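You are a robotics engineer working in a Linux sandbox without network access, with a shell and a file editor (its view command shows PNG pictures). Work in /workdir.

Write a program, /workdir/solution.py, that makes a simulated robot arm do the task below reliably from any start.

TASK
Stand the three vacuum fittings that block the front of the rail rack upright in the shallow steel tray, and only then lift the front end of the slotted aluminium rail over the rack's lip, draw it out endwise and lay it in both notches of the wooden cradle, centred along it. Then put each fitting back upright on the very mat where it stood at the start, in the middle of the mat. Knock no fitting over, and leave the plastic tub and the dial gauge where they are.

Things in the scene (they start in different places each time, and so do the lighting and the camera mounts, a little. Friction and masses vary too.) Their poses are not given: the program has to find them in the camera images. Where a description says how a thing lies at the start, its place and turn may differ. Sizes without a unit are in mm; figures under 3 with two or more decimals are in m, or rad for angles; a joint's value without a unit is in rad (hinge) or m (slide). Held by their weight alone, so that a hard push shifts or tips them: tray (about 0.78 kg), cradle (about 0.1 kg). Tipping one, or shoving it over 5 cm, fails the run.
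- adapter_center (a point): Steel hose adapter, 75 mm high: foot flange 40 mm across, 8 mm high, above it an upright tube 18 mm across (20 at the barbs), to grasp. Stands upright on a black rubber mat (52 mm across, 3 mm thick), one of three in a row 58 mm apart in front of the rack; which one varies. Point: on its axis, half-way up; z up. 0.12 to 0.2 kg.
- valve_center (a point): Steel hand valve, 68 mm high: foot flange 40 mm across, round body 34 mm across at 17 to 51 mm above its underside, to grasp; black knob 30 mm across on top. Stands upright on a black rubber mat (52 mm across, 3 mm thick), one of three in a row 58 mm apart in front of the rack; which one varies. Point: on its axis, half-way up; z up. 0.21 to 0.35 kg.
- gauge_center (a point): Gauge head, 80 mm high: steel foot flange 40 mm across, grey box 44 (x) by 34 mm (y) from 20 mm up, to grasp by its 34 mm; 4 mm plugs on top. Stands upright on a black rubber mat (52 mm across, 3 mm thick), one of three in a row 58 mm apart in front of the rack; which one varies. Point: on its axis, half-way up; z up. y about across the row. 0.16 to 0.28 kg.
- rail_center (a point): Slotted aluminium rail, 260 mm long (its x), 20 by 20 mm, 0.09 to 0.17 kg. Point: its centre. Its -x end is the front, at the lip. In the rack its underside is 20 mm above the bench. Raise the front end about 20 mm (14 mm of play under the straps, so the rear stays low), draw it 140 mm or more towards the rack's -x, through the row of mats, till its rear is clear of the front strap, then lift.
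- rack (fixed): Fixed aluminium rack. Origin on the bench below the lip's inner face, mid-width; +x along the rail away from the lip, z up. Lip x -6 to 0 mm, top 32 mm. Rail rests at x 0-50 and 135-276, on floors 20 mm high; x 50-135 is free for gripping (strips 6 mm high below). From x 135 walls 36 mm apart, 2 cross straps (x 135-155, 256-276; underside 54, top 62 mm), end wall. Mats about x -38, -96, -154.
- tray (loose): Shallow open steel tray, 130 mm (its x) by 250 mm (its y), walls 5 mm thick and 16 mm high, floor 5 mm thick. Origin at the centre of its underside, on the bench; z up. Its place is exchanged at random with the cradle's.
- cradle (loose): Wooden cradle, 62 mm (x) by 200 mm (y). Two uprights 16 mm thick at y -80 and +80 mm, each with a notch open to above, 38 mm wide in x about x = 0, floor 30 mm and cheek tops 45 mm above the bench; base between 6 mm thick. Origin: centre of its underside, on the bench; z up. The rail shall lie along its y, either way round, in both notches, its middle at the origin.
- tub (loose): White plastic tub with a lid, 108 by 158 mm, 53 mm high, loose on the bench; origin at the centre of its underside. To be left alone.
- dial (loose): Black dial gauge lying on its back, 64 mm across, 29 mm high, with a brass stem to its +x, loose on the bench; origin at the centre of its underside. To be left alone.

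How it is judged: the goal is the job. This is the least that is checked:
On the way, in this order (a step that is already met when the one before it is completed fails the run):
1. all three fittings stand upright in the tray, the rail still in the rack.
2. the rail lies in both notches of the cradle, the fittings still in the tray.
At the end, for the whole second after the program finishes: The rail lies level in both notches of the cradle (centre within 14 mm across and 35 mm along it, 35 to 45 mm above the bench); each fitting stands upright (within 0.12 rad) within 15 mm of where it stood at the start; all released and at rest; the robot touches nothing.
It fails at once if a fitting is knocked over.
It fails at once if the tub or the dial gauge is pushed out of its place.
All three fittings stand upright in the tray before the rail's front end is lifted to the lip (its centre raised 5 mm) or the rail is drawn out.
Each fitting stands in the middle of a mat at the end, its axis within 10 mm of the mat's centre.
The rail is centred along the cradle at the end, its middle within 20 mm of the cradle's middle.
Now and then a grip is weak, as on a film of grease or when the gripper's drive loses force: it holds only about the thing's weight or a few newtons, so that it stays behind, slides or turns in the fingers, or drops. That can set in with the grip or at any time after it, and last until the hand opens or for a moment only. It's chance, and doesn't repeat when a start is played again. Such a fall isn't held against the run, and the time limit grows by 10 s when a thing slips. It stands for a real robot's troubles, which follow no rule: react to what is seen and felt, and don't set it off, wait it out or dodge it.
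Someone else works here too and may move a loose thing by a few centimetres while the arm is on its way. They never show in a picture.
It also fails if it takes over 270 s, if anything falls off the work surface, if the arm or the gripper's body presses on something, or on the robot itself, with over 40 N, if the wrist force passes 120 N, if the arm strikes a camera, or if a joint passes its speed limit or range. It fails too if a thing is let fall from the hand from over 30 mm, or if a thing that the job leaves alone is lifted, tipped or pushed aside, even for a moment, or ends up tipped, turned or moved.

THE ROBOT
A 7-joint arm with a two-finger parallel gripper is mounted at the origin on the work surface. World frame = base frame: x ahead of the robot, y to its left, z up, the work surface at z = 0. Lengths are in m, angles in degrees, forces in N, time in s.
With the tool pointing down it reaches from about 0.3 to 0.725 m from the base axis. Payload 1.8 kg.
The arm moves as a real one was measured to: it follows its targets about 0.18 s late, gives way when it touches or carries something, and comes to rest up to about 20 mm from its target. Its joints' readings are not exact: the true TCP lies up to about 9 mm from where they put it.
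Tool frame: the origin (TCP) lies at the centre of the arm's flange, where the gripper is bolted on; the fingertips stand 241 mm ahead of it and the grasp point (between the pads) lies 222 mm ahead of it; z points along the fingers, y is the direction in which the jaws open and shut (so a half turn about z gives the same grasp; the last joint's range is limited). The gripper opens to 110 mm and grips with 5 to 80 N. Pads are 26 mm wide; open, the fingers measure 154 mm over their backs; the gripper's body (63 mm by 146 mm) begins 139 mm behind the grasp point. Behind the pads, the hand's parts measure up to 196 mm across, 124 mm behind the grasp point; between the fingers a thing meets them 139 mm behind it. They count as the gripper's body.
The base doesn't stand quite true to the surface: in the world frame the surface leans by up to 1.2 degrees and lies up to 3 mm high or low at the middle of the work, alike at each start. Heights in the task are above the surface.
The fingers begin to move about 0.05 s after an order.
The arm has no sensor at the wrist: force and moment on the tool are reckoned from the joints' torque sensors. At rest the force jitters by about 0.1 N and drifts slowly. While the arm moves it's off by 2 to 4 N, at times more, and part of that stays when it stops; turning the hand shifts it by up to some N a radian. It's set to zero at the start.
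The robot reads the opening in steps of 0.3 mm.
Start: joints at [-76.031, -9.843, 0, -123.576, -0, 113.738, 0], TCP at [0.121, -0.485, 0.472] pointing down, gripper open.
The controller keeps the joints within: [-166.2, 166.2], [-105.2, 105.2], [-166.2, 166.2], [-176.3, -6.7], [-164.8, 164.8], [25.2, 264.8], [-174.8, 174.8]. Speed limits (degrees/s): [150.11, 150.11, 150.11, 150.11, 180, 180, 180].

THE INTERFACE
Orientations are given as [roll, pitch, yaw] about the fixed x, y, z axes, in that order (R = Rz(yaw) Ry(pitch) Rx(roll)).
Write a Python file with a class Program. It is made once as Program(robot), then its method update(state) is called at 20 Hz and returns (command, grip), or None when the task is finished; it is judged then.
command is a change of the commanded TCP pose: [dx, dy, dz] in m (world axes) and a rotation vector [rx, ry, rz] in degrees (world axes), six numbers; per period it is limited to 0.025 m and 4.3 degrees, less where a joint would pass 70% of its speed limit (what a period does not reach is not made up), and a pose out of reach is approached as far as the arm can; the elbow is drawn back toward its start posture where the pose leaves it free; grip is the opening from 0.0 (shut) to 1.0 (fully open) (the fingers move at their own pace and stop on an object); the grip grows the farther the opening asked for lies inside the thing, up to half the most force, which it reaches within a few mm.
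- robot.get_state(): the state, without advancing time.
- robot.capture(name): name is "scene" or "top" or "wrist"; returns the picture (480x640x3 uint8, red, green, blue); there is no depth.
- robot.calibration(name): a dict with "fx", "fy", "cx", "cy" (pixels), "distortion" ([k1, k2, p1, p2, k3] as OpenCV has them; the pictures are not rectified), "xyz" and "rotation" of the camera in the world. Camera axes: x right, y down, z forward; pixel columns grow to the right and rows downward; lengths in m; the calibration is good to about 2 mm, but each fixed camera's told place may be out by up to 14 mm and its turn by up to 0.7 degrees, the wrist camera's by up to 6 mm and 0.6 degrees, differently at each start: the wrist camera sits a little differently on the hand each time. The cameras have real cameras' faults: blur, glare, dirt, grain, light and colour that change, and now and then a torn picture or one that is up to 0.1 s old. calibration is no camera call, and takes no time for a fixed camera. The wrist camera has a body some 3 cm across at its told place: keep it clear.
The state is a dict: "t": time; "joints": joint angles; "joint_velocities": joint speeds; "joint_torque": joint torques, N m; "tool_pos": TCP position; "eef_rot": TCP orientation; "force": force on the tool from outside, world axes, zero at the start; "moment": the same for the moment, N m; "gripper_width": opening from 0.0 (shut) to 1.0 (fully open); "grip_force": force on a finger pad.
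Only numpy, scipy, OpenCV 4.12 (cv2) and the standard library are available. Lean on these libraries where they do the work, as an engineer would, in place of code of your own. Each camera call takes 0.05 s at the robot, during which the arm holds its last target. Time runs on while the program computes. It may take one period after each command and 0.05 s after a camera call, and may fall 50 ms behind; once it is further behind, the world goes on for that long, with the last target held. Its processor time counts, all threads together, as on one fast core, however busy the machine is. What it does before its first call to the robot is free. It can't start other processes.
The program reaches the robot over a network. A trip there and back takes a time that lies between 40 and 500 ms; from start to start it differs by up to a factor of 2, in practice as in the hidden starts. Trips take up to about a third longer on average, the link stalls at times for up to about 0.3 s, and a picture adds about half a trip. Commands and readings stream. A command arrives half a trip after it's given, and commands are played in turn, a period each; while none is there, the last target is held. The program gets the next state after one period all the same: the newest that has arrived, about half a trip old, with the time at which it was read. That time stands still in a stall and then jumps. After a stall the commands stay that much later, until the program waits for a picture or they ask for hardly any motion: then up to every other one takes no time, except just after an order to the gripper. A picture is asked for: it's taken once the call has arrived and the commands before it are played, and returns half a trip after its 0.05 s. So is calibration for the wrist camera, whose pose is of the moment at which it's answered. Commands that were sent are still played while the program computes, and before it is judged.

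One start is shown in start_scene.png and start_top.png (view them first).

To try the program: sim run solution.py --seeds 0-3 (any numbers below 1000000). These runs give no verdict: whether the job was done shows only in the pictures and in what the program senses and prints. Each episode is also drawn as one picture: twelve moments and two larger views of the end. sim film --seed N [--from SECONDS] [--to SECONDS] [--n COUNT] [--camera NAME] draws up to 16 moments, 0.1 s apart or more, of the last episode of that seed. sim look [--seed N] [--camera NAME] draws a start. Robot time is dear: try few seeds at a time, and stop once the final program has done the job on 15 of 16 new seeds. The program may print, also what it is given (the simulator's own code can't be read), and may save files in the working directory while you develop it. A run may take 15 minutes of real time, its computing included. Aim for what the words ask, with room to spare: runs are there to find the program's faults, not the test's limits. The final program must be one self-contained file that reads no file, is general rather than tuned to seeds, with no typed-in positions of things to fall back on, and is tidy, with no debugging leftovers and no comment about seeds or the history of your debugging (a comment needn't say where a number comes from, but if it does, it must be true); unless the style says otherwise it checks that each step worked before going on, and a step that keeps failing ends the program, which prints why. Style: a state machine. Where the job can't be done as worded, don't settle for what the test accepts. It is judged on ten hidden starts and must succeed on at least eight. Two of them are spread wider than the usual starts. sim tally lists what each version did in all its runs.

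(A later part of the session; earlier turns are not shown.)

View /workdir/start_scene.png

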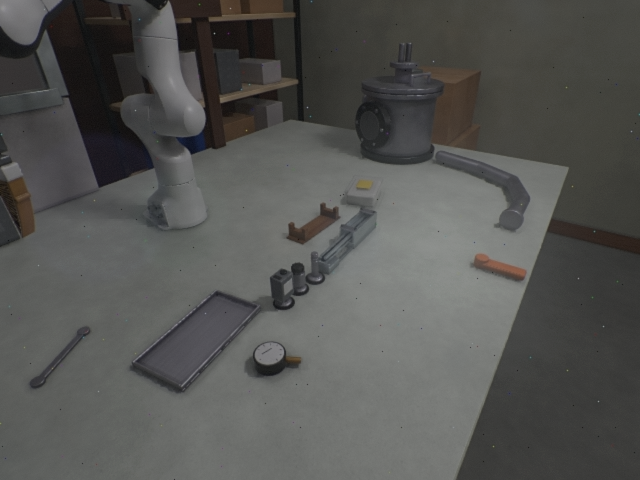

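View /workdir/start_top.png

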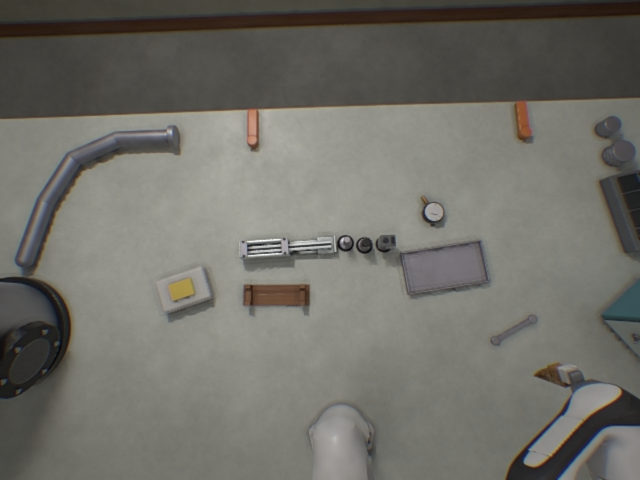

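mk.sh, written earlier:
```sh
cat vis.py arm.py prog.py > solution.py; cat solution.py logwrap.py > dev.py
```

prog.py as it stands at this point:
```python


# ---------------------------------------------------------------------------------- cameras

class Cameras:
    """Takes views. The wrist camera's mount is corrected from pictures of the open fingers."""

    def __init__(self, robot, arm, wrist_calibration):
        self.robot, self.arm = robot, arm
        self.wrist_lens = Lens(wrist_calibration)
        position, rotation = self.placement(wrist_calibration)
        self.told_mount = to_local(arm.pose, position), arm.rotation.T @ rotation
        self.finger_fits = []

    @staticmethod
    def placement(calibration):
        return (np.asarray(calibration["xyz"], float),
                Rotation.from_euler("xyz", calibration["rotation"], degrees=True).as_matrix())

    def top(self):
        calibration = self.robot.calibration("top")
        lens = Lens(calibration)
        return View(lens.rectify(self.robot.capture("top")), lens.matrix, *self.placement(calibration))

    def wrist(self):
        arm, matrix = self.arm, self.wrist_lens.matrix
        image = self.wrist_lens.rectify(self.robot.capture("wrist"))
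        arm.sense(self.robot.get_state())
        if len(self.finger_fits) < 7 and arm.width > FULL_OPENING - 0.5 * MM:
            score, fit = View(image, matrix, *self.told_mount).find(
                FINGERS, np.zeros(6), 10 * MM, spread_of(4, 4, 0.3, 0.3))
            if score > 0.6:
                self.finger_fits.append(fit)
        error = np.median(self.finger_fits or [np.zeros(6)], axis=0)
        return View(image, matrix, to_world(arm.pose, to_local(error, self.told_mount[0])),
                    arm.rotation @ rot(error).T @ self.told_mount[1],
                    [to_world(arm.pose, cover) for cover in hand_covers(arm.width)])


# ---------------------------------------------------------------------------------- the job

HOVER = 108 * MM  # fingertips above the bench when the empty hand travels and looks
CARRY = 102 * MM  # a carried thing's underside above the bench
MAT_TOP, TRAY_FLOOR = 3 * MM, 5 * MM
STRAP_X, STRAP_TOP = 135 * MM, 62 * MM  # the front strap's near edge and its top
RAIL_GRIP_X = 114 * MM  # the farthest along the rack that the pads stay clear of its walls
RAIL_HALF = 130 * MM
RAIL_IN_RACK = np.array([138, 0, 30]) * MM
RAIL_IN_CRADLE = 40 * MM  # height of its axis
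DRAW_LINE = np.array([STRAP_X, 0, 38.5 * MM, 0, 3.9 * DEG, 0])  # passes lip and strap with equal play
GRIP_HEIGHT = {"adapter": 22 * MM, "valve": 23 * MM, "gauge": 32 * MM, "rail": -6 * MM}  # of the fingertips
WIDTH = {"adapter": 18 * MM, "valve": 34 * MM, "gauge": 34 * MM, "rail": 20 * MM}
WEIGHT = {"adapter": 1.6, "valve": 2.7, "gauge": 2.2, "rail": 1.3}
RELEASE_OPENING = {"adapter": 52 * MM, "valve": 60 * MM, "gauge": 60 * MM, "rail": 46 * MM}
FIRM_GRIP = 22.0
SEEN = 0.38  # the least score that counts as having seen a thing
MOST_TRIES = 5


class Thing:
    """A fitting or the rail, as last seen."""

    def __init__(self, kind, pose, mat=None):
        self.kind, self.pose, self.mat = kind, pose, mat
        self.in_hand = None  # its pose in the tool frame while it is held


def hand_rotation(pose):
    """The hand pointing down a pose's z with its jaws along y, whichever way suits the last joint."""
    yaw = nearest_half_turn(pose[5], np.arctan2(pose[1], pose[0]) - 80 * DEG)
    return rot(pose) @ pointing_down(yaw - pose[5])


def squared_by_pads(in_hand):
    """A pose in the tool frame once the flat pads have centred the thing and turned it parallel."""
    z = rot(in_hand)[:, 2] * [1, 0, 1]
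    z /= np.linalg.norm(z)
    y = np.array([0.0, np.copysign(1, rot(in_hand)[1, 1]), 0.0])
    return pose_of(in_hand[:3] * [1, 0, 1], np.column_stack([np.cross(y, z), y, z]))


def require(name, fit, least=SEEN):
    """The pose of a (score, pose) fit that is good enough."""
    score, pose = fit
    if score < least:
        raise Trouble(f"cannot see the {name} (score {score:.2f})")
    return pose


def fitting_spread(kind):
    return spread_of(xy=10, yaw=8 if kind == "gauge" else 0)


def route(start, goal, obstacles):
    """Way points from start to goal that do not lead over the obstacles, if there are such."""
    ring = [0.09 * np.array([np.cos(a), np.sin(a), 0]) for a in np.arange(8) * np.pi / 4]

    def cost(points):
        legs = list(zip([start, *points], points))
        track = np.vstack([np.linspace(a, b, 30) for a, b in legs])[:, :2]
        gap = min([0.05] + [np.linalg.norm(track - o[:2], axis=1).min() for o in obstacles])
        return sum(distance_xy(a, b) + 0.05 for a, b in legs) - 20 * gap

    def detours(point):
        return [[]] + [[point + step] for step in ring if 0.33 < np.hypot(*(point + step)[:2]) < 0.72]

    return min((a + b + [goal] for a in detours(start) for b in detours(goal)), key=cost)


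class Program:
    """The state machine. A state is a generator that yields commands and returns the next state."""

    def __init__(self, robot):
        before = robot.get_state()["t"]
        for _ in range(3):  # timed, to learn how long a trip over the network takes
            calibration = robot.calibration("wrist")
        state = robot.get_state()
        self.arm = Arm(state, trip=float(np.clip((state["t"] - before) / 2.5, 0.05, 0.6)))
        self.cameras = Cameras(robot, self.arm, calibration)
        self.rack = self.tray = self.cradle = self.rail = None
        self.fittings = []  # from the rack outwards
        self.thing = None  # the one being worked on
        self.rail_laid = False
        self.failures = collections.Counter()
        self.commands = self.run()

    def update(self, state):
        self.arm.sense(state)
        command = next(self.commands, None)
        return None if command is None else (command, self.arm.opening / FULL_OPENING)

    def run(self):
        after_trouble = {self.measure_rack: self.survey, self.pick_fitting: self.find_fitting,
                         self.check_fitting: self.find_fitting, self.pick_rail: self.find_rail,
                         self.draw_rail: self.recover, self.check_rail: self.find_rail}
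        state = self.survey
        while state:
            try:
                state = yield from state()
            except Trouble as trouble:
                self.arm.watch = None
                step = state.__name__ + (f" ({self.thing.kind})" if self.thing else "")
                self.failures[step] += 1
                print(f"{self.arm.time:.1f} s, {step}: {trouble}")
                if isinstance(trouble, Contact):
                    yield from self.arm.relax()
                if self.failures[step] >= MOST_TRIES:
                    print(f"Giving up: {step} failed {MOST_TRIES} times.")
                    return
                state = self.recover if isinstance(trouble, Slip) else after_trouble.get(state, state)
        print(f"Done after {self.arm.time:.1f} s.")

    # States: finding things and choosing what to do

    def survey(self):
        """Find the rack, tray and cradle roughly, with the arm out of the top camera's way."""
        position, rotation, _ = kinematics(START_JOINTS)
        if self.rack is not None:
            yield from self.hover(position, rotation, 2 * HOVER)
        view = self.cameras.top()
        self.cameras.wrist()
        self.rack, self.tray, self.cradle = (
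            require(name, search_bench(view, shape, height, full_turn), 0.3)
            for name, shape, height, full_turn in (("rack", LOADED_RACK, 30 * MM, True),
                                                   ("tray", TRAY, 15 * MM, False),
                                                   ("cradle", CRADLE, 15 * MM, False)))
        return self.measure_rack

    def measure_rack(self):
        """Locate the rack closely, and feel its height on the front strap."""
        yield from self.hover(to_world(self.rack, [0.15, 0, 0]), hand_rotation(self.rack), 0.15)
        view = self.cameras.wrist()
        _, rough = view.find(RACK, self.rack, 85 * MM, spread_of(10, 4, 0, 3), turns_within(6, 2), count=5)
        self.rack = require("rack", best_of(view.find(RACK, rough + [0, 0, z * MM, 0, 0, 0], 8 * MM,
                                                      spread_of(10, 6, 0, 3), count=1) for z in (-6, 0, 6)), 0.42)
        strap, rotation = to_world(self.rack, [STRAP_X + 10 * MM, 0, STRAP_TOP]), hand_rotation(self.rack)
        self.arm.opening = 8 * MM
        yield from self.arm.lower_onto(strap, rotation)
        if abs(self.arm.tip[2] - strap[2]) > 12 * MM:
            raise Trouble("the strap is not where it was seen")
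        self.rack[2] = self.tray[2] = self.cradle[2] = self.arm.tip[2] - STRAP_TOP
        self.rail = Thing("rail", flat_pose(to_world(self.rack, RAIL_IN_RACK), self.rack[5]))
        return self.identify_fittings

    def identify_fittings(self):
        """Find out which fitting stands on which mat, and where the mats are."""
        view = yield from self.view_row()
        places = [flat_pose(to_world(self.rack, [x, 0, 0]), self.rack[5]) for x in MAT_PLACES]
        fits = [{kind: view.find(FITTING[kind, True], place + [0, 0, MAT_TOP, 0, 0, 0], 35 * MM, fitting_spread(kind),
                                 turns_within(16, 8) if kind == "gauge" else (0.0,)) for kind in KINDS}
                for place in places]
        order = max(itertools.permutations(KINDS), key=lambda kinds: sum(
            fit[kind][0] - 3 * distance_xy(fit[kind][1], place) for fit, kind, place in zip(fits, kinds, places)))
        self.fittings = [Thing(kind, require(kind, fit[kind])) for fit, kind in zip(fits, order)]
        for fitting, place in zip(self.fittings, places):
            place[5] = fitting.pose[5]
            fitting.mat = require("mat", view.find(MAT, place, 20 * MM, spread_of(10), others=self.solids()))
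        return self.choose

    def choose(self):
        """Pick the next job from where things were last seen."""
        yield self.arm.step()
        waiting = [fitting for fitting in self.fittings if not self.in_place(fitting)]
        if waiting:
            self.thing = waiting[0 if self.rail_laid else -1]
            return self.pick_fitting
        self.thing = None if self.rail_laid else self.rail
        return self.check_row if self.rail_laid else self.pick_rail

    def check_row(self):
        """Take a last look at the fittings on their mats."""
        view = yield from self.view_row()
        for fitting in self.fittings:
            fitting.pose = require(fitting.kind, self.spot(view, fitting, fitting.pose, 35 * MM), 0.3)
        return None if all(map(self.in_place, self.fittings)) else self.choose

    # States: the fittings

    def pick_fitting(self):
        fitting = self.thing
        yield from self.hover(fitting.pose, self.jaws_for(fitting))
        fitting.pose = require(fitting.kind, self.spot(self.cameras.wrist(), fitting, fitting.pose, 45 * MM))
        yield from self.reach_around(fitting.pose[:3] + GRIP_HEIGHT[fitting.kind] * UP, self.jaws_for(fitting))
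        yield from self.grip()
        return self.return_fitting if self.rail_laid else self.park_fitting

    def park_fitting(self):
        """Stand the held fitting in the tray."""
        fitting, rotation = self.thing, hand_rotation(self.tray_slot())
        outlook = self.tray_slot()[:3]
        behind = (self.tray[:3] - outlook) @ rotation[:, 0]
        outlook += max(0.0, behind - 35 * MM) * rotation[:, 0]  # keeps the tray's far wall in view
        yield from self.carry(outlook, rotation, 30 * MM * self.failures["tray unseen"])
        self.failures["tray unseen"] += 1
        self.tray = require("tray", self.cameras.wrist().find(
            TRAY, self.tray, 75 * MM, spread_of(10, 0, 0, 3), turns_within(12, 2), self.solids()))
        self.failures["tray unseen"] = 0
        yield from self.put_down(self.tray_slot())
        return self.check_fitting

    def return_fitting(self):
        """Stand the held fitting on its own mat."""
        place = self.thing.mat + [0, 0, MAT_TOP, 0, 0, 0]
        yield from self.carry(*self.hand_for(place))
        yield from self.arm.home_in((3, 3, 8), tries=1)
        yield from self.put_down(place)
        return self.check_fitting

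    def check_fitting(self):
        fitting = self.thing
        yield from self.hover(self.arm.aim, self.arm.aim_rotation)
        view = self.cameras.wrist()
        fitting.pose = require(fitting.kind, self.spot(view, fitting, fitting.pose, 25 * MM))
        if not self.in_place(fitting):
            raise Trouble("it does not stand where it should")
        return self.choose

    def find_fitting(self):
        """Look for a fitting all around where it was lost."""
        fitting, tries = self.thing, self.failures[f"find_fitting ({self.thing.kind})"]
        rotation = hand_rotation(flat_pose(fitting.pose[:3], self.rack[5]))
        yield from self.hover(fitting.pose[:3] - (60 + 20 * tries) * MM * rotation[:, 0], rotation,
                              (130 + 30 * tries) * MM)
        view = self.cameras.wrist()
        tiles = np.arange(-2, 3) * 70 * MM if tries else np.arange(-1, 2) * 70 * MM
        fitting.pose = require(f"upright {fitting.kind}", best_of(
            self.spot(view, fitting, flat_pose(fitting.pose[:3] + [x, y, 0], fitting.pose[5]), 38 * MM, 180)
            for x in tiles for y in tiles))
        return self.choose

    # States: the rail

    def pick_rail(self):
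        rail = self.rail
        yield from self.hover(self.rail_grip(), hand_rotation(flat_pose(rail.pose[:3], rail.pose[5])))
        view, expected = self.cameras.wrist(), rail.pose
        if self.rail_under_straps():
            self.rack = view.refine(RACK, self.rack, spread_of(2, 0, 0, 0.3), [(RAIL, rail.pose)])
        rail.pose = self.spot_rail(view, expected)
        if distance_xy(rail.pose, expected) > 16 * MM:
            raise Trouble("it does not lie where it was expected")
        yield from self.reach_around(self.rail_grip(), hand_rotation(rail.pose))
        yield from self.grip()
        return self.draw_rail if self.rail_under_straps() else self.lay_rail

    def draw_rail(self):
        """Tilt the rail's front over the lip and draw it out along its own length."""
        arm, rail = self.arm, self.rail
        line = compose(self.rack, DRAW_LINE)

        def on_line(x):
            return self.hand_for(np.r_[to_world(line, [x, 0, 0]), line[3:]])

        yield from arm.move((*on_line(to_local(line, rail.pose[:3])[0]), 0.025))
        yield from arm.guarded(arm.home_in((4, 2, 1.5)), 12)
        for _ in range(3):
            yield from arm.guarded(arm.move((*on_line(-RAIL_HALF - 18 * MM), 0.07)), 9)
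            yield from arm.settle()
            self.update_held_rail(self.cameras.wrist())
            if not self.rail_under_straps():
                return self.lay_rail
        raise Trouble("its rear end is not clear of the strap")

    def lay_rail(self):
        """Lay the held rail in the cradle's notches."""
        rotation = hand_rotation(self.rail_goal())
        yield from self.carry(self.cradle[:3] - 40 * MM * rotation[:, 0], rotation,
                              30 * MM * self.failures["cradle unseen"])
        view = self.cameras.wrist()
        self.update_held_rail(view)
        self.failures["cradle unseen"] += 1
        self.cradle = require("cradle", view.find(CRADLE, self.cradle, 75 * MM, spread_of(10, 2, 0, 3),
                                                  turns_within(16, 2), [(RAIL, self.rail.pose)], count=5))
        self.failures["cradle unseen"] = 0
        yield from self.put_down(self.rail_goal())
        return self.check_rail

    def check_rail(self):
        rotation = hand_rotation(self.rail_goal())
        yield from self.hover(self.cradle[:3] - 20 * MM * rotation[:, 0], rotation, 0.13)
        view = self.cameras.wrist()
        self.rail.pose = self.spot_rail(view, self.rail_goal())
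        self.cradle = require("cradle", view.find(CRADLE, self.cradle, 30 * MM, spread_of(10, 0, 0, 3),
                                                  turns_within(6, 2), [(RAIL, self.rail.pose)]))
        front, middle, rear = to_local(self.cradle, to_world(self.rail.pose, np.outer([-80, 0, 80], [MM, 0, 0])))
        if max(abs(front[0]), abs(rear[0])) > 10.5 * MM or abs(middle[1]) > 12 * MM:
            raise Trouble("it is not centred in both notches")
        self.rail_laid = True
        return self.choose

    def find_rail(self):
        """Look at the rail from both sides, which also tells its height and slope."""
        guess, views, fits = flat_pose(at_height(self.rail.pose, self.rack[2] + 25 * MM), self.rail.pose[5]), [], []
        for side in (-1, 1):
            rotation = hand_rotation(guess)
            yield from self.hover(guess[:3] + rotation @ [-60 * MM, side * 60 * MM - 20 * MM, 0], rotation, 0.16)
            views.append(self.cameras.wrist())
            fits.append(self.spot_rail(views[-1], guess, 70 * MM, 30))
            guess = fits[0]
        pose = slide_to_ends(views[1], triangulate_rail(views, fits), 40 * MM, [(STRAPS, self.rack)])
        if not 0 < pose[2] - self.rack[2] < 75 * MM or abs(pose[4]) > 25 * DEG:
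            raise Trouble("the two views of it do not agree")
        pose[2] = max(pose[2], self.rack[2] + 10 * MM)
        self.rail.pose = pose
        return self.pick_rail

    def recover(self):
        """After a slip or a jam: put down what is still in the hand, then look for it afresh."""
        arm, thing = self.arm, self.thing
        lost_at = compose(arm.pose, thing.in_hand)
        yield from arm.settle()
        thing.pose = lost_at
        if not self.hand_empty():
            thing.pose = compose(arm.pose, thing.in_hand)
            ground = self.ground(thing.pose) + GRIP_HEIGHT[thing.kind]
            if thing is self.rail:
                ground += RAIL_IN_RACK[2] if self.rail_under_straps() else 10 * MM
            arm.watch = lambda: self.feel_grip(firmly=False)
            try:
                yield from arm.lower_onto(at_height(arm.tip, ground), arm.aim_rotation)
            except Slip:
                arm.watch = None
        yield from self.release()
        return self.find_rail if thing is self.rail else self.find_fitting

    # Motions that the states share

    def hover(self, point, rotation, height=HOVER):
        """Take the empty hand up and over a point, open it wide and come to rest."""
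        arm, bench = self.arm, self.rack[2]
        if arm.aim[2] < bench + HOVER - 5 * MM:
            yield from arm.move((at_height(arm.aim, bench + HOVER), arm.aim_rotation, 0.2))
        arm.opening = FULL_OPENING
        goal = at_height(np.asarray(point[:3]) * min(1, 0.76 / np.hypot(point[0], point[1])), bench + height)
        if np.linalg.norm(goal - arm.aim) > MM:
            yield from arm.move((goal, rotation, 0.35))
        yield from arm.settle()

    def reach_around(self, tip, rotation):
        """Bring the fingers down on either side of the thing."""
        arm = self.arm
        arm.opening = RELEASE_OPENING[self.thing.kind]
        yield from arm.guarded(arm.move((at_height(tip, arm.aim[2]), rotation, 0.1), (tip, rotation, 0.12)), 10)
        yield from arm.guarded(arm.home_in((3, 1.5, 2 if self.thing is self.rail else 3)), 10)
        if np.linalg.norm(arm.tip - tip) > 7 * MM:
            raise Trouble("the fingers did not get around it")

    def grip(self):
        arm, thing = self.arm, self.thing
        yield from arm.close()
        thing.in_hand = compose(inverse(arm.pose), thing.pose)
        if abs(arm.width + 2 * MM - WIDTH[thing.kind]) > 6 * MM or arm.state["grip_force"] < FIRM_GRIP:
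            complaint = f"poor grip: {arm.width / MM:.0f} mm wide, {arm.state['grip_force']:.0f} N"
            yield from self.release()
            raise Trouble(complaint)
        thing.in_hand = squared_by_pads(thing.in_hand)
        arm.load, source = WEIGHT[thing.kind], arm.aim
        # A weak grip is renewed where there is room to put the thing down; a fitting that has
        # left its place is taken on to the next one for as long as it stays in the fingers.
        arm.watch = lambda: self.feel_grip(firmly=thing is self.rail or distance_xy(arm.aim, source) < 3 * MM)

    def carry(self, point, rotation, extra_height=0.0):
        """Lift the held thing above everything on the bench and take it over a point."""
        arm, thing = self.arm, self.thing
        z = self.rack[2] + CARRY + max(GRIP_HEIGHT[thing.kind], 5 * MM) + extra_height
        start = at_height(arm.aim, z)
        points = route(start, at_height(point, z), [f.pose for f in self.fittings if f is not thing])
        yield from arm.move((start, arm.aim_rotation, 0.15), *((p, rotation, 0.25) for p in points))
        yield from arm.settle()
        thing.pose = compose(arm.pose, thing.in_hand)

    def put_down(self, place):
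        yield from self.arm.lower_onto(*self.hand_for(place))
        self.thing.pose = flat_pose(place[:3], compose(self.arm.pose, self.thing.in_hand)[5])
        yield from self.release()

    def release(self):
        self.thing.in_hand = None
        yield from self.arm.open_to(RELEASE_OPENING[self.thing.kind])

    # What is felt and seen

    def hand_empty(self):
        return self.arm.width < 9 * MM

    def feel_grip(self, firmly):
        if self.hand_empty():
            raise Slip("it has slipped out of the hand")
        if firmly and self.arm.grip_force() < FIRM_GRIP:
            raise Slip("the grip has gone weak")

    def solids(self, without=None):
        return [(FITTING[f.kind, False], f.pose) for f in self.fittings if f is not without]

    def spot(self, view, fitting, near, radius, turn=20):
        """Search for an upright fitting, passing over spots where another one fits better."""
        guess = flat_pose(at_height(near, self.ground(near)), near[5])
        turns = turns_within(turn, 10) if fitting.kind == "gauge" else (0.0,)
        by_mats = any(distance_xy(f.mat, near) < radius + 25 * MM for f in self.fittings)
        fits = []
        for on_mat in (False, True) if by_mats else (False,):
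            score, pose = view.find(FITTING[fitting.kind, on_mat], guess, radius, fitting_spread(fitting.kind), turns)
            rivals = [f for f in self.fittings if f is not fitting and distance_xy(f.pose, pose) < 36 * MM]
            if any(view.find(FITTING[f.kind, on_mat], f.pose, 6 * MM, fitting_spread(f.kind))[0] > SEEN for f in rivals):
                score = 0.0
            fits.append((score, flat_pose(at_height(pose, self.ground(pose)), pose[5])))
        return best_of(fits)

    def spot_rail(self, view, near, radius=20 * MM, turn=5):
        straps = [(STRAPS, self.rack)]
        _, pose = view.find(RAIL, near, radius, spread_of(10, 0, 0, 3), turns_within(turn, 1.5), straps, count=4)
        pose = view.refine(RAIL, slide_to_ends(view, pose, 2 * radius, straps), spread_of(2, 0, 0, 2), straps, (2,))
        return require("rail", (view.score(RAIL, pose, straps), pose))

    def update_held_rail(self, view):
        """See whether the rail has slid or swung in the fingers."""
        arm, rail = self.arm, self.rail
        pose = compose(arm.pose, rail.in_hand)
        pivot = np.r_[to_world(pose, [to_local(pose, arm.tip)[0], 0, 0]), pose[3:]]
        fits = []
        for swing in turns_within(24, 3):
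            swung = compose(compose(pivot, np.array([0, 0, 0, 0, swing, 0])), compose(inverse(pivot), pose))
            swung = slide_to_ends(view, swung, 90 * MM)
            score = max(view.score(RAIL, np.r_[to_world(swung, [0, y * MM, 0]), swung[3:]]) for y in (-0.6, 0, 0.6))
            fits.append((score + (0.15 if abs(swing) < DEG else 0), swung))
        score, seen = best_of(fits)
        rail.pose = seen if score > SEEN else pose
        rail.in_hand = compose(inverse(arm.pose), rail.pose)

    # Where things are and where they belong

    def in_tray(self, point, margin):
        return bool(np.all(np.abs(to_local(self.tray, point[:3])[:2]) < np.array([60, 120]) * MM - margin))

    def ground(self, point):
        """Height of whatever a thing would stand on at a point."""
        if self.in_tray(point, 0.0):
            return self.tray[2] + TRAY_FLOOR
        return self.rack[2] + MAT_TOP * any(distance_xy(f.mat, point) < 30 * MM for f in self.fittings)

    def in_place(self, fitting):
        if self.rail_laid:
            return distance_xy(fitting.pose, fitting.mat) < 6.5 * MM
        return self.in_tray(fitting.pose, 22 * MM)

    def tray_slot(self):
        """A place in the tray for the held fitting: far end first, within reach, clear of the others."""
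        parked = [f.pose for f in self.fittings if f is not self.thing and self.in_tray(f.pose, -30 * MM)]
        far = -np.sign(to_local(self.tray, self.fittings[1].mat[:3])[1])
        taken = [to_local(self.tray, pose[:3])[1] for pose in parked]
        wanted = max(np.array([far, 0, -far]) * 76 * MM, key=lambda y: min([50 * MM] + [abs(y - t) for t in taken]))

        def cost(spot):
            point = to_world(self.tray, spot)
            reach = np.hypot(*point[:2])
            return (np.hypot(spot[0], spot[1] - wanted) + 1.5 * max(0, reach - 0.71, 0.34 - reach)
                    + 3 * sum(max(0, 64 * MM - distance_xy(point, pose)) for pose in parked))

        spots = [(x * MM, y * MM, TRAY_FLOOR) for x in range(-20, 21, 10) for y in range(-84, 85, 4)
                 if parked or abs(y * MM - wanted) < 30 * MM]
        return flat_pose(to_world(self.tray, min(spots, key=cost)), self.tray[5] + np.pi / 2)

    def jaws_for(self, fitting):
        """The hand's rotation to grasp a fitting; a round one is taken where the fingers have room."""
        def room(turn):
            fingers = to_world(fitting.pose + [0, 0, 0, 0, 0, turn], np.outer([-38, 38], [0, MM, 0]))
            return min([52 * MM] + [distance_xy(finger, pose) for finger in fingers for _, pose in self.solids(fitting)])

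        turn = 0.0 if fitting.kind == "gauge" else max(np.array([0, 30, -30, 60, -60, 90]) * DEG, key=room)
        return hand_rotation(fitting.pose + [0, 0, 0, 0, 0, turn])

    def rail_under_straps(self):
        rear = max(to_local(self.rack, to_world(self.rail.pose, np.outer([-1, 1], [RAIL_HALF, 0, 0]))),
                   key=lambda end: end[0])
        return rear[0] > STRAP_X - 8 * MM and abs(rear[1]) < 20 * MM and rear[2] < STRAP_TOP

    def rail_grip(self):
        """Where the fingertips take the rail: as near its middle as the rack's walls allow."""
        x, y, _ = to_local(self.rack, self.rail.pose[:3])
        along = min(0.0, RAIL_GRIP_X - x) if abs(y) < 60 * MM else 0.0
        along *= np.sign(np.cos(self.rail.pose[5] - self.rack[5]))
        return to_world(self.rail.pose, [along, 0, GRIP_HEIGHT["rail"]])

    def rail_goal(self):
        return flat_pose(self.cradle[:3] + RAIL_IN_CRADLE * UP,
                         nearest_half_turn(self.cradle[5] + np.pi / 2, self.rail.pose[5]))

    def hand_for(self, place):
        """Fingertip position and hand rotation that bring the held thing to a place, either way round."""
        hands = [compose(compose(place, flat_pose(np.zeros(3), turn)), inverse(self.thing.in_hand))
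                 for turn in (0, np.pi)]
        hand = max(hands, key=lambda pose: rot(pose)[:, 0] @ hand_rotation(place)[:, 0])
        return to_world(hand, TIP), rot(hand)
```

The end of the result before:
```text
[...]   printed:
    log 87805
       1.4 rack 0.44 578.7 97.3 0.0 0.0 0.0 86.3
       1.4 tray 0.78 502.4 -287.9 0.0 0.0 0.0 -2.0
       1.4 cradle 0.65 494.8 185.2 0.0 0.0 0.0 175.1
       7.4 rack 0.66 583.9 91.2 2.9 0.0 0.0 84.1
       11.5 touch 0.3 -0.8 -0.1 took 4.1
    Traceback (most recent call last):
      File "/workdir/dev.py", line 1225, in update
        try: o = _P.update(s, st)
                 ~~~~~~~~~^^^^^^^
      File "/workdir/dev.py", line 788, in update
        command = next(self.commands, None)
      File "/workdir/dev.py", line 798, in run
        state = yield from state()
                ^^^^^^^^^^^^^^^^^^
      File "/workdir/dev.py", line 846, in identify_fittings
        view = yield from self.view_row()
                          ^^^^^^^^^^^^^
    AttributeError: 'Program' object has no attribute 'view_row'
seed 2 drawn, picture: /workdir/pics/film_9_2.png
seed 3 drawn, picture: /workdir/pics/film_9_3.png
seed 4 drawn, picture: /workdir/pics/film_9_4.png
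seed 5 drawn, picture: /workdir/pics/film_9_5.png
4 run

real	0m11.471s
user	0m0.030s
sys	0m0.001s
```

```bash
cd /workdir; python3 - <<'E'
s=open('prog.py').read()
s=s.replace('''    def reach_around''','''    def view_row(self):
        """A picture from above the row of mats."""
        rotation = hand_rotation(self.rack)
        retries = self.failures["identify_fittings"] + self.failures["check_row"]
        offset = rotation @ np.array([-70, 20 * retries * (-1) ** retries, 0]) * MM
        yield from self.hover(to_world(self.rack, [MAT_PLACES[1], 0, 0]) + offset, rotation, 0.125)
        return self.cameras.wrist()

    def reach_around''')
open('prog.py','w').write(s)
import re
print(set(re.findall(r'self\.(\w+)\(',s))-set(re.findall(r'def (\w+)',s)))
E
sh mk.sh; time sim run dev.py --seeds 2-4
```

```text
set()
seed 2: ran (154.53 s, 3.16 s of it while the program computed)
  peaks (forces smoothed over 0.04 s; joint_speed as a share of its limit): {'wrist_N': 9.13, 'joint_speed': 0.41}; upsets: ['tray was moved 19 mm at 24.1 s']
  printed:
    log 6158
       1.9 rack 0.60 709.1 43.4 0.0 0.0 0.0 87.9
       1.9 tray 0.69 491.7 145.4 0.0 0.0 0.0 8.4
       1.9 cradle 0.61 410.3 -395.2 0.0 0.0 0.0 2.2
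       8.1 rack 0.63 694.2 32.5 3.2 0.0 0.0 86.4
       12.3 touch 0.2 -0.6 0.8 took 4.3
       15.7 gauge 0.68 687.6 -2.7 6.9 0.0 0.0 83.1
       15.7 adapter 0.74 694.3 -64.2 6.9 0.0 0.0 86.4
       15.7 valve 0.62 691.5 -120.9 6.9 0.0 0.0 86.4
       15.7 mat 0.97 688.4 -3.8 3.9 0.0 0.0 83.1
       15.7 mat 0.97 694.0 -65.0 3.9 0.0 0.0 86.4
       15.7 mat 0.96 693.6 -121.9 3.9 0.0 0.0 86.4
       18.5 valve 0.56 691.1 -120.1 6.9 0.0 0.0 86.4
       26.3 tray 0.70 504.3 138.7 3.9 0.0 0.0 8.9
       32.0 touch 2.0 -0.5 -2.3 took 5.7
       35.1 valve 0.60 495.5 212.8 8.9 0.0 0.0 98.9
       38.8 adapter 0.62 693.6 -63.4 6.9 0.0 0.0 86.4
       46.2 tray 0.71 501.6 137.7 3.9 0.0 0.0 9.4
       51.6 touch 2.1 0.1 -2.6 took 5.4
       54.3 adapter 0.53 504.4 138.4 8.9 0.0 0.0 99.4
       57.4 gauge 0.53 687.6 -1.8 6.9 0.0 0.0 82.1
       63.3 tray 0.77 500.9 135.6 3.9 0.0 0.0 7.6
       68.7 touch 1.9 0.2 -2.5 took 5.4
       71.4 gauge 0.55 512.6 59.5 8.9 0.0 0.0 97.0
       74.3 rail 0.77 701.6 171.4 33.9 0.0 0.0 86.2
       held rail -22.0 -0.0 234.0 180.0 -0.5 180.0 -> -23.0 -0.0 234.0 180.0 -0.5 180.0
       held rail -23.0 -0.0 234.0 180.0 -0.5 180.0 -> -24.0 -0.0 234.0 180.0 -0.5 180.0
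       88.7 cradle 0.69 395.6 -401.9 3.8 0.0 0.0 1.9
       94.1 touch 1.7 0.5 -3.5 took 5.4
       97.8 rail 0.89 396.7 -401.4 43.8 0.0 0.0 91.9
       97.8 cradle 0.70 394.4 -402.6 3.8 0.0 0.0 1.9
       101.6 gauge 0.54 512.6 59.4 8.9 0.0 0.0 97.1
       111.9 touch 0.4 -1.3 2.3 took 4.2
       114.5 gauge 0.56 688.4 -4.9 6.9 0.0 0.0 82.9
       118.0 adapter 0.53 504.4 138.3 8.9 0.0 0.0 99.4
       129.3 touch 0.3 0.1 2.2 took 4.1
       132.0 adapter 0.66 694.0 -65.4 6.9 0.0 0.0 86.4
       135.3 valve 0.58 495.5 212.7 8.9 0.0 0.0 98.9
       147.6 touch 0.4 0.4 2.2 took 4.3
       150.4 valve 0.64 693.8 -121.3 6.9 0.0 0.0 86.4
       152.9 gauge 0.72 688.5 -5.0 6.9 0.0 0.0 83.3
       152.9 adapter 0.69 694.7 -66.3 6.9 0.0 0.0 86.4
       152.9 valve 0.67 694.8 -122.2 6.9 0.0 0.0 86.4
    Done after 152.9 s.
seed 3: ran (151.25 s, 4.45 s of it while the program computed)
  peaks (forces smoothed over 0.04 s; joint_speed as a share of its limit): {'wrist_N': 8.29, 'joint_speed': 0.3}; upsets: ['tray was moved 25 mm at 4.5 s']
  printed:
    log 16508
       1.5 rack 0.66 557.4 94.3 0.0 0.0 0.0 94.9
       1.5 tray 0.68 420.7 68.6 0.0 0.0 0.0 9.9
       1.5 cradle 0.63 390.7 -396.9 0.0 0.0 0.0 5.5
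       7.5 rack 0.69 561.0 97.0 2.6 0.0 0.0 94.3
       11.5 touch 0.6 -1.0 -0.4 took 3.9
       14.4 adapter 0.83 562.3 58.9 5.2 0.0 0.0 94.3
       14.4 gauge 0.74 560.0 1.4 5.2 0.0 0.0 103.6
       14.4 valve 0.66 571.3 -54.4 5.2 0.0 0.0 94.3
       14.4 mat 0.93 563.8 58.9 2.2 0.0 0.0 94.3
       14.4 mat 0.93 562.4 0.4 2.2 0.0 0.0 103.6
       14.4 mat 0.96 571.3 -57.1 2.2 0.0 0.0 94.3
       17.3 valve 0.58 569.6 -55.0 5.2 0.0 0.0 94.3
       23.4 tray 0.79 411.4 94.5 2.2 0.0 0.0 9.4
       28.9 touch 3.5 0.6 -1.8 took 5.5
       31.3 valve 0.64 403.8 169.6 7.2 0.0 0.0 99.4
       34.2 gauge 0.70 559.3 0.6 5.2 0.0 0.0 102.8
       39.7 tray 0.78 415.8 94.9 2.2 0.0 0.0 9.8
       44.0 touch 1.8 -0.1 -1.6 took 4.3
       46.3 gauge 0.64 417.2 93.6 7.2 0.0 0.0 99.4
       48.7 adapter 0.80 561.7 58.3 5.2 0.0 0.0 94.3
       54.0 tray 0.69 409.5 93.6 2.2 0.0 0.0 10.2
       58.2 touch 2.0 0.2 -1.9 took 4.2
       60.7 adapter 0.47 425.2 18.7 7.2 0.0 0.0 100.2
       63.2 rail 0.86 547.8 234.4 32.2 0.0 0.0 94.8
    68.0 s, draw_rail (rail): the grip has gone weak
       70.7 touch 3.5 1.0 9.8 took 1.7
       74.4 rail 0.88 558.2 191.4 27.2 0.0 0.0 93.6
       77.2 rail 0.81 563.6 193.2 27.2 0.0 0.0 94.8
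       80.0 rail 0.88 559.4 199.5 42.3 0.0 3.4 94.2
       held rail -0.4 0.0 234.0 180.0 -0.0 180.0 -> -2.4 0.0 234.0 180.0 -0.0 180.0
       held rail -2.4 0.0 234.0 180.0 -0.0 180.0 -> -3.4 -0.0 234.0 180.0 -0.0 180.0
       93.9 cradle 0.77 386.3 -391.1 1.8 0.0 0.0 5.3
       97.9 touch 2.8 0.1 1.5 took 4.0
       101.1 rail 0.92 388.5 -392.7 41.8 0.0 0.0 95.4
       101.1 cradle 0.72 385.3 -391.8 1.8 0.0 0.0 5.3
       104.3 adapter 0.49 423.2 16.4 7.2 0.0 0.0 100.2
       113.9 touch 0.3 0.6 1.6 took 4.0
       116.5 adapter 0.73 563.7 61.5 5.2 0.0 0.0 94.3
       118.8 gauge 0.63 417.1 93.7 7.2 0.0 0.0 99.6
       128.8 touch 0.6 -0.4 1.5 took 4.1
       131.6 gauge 0.69 561.8 0.5 5.2 0.0 0.0 103.1
       134.5 valve 0.62 403.2 169.7 7.2 0.0 0.0 99.4
       145.0 touch 1.0 -0.1 1.5 took 3.9
       147.4 valve 0.60 571.6 -57.1 5.2 0.0 0.0 94.4
       149.7 adapter 0.77 563.9 60.8 5.2 0.0 0.0 94.3
       149.7 gauge 0.71 562.5 0.2 5.2 0.0 0.0 104.0
       149.7 valve 0.64 573.2 -58.1 5.2 0.0 0.0 94.4
    Done after 149.7 s.
seed 4: ran (149.82 s, 3.25 s of it while the program computed)
  peaks (forces smoothed over 0.04 s; joint_speed as a share of its limit): {'wrist_N': 8.13, 'joint_speed': 0.32}
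  printed:
    log 40560
       1.8 rack 0.63 674.1 56.9 0.0 0.0 0.0 86.4
       1.8 tray 0.75 565.4 -302.9 0.0 0.0 0.0 -0.6
       1.8 cradle 0.67 564.1 227.4 0.0 0.0 0.0 3.1
       8.5 rack 0.66 694.2 49.4 3.2 0.0 0.0 87.5
       12.8 touch 0.2 -0.6 0.8 took 4.3
       15.9 adapter 0.59 689.6 13.2 7.0 0.0 0.0 87.5
       15.9 gauge 0.70 679.3 -44.6 7.0 0.0 0.0 87.4
       15.9 valve 0.60 683.6 -101.5 7.0 0.0 0.0 87.5
       15.9 mat 0.93 691.7 12.6 4.0 0.0 0.0 87.5
       15.9 mat 0.96 679.3 -47.3 4.0 0.0 0.0 87.4
       15.9 mat 0.97 684.5 -103.8 4.0 0.0 0.0 87.5
       18.7 valve 0.61 681.4 -101.0 7.0 0.0 0.0 87.5
       25.3 tray 0.79 573.2 -321.3 4.0 0.0 0.0 2.7
       30.8 touch 1.4 0.1 -1.0 took 5.5
       33.4 valve 0.58 576.7 -396.5 9.0 0.0 0.0 92.7
       36.8 gauge 0.66 678.6 -46.0 7.0 0.0 0.0 86.4
       43.6 tray 0.82 574.7 -319.2 4.0 0.0 0.0 2.1
       48.1 touch 1.1 0.3 -1.0 took 4.5
       50.6 gauge 0.60 576.1 -317.6 9.0 0.0 0.0 91.9
       53.7 adapter 0.64 689.7 11.8 7.0 0.0 0.0 87.5
       60.5 tray 0.80 580.4 -318.7 4.0 0.0 0.0 2.2
       66.2 touch 1.8 -0.4 -1.6 took 5.7
       68.8 adapter 0.51 579.6 -241.6 9.0 0.0 0.0 92.0
       72.9 rail 0.92 696.4 188.0 34.0 0.0 0.0 86.8
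       held rail -25.2 0.0 233.6 180.0 0.1 180.0 -> -26.2 -0.0 233.6 180.0 0.1 180.0
       held rail -26.2 -0.0 233.6 180.0 0.1 180.0 -> -26.2 -0.0 233.6 180.0 0.1 180.0
       86.6 cradle 0.78 579.3 222.3 3.7 0.0 0.0 4.1
       92.0 touch 2.3 -0.9 -1.4 took 5.4
       95.5 rail 0.92 583.0 219.5 43.7 0.0 0.0 94.3
       95.5 cradle 0.71 578.6 222.1 3.7 0.0 0.0 4.2
       99.4 adapter 0.51 579.5 -241.7 9.0 0.0 0.0 92.0
       110.2 touch 0.4 -0.2 1.3 took 4.2
       112.8 adapter 0.69 692.4 12.1 7.0 0.0 0.0 87.5
       115.8 gauge 0.59 576.2 -316.4 9.0 0.0 0.0 91.2
       126.4 touch 0.1 -0.2 1.0 took 4.1
       129.0 gauge 0.65 678.8 -49.5 7.0 0.0 0.0 87.7
       132.3 valve 0.58 578.6 -394.6 9.0 0.0 0.0 92.7
       143.1 touch 0.7 -0.3 0.7 took 4.2
       145.8 valve 0.67 684.6 -106.1 7.0 0.0 0.0 87.5
       148.2 adapter 0.66 692.6 11.8 7.0 0.0 0.0 87.5
       148.2 gauge 0.75 679.4 -49.3 7.0 0.0 0.0 88.0
       148.2 valve 0.68 686.5 -107.2 7.0 0.0 0.0 87.5
    Done after 148.2 s.
seed 2 drawn, picture: /workdir/pics/film_12_2.png
seed 3 drawn, picture: /workdir/pics/film_12_3.png
seed 4 drawn, picture: /workdir/pics/film_12_4.png
3 run

real	1m46.619s
user	0m0.022s
sys	0m0.009s
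```

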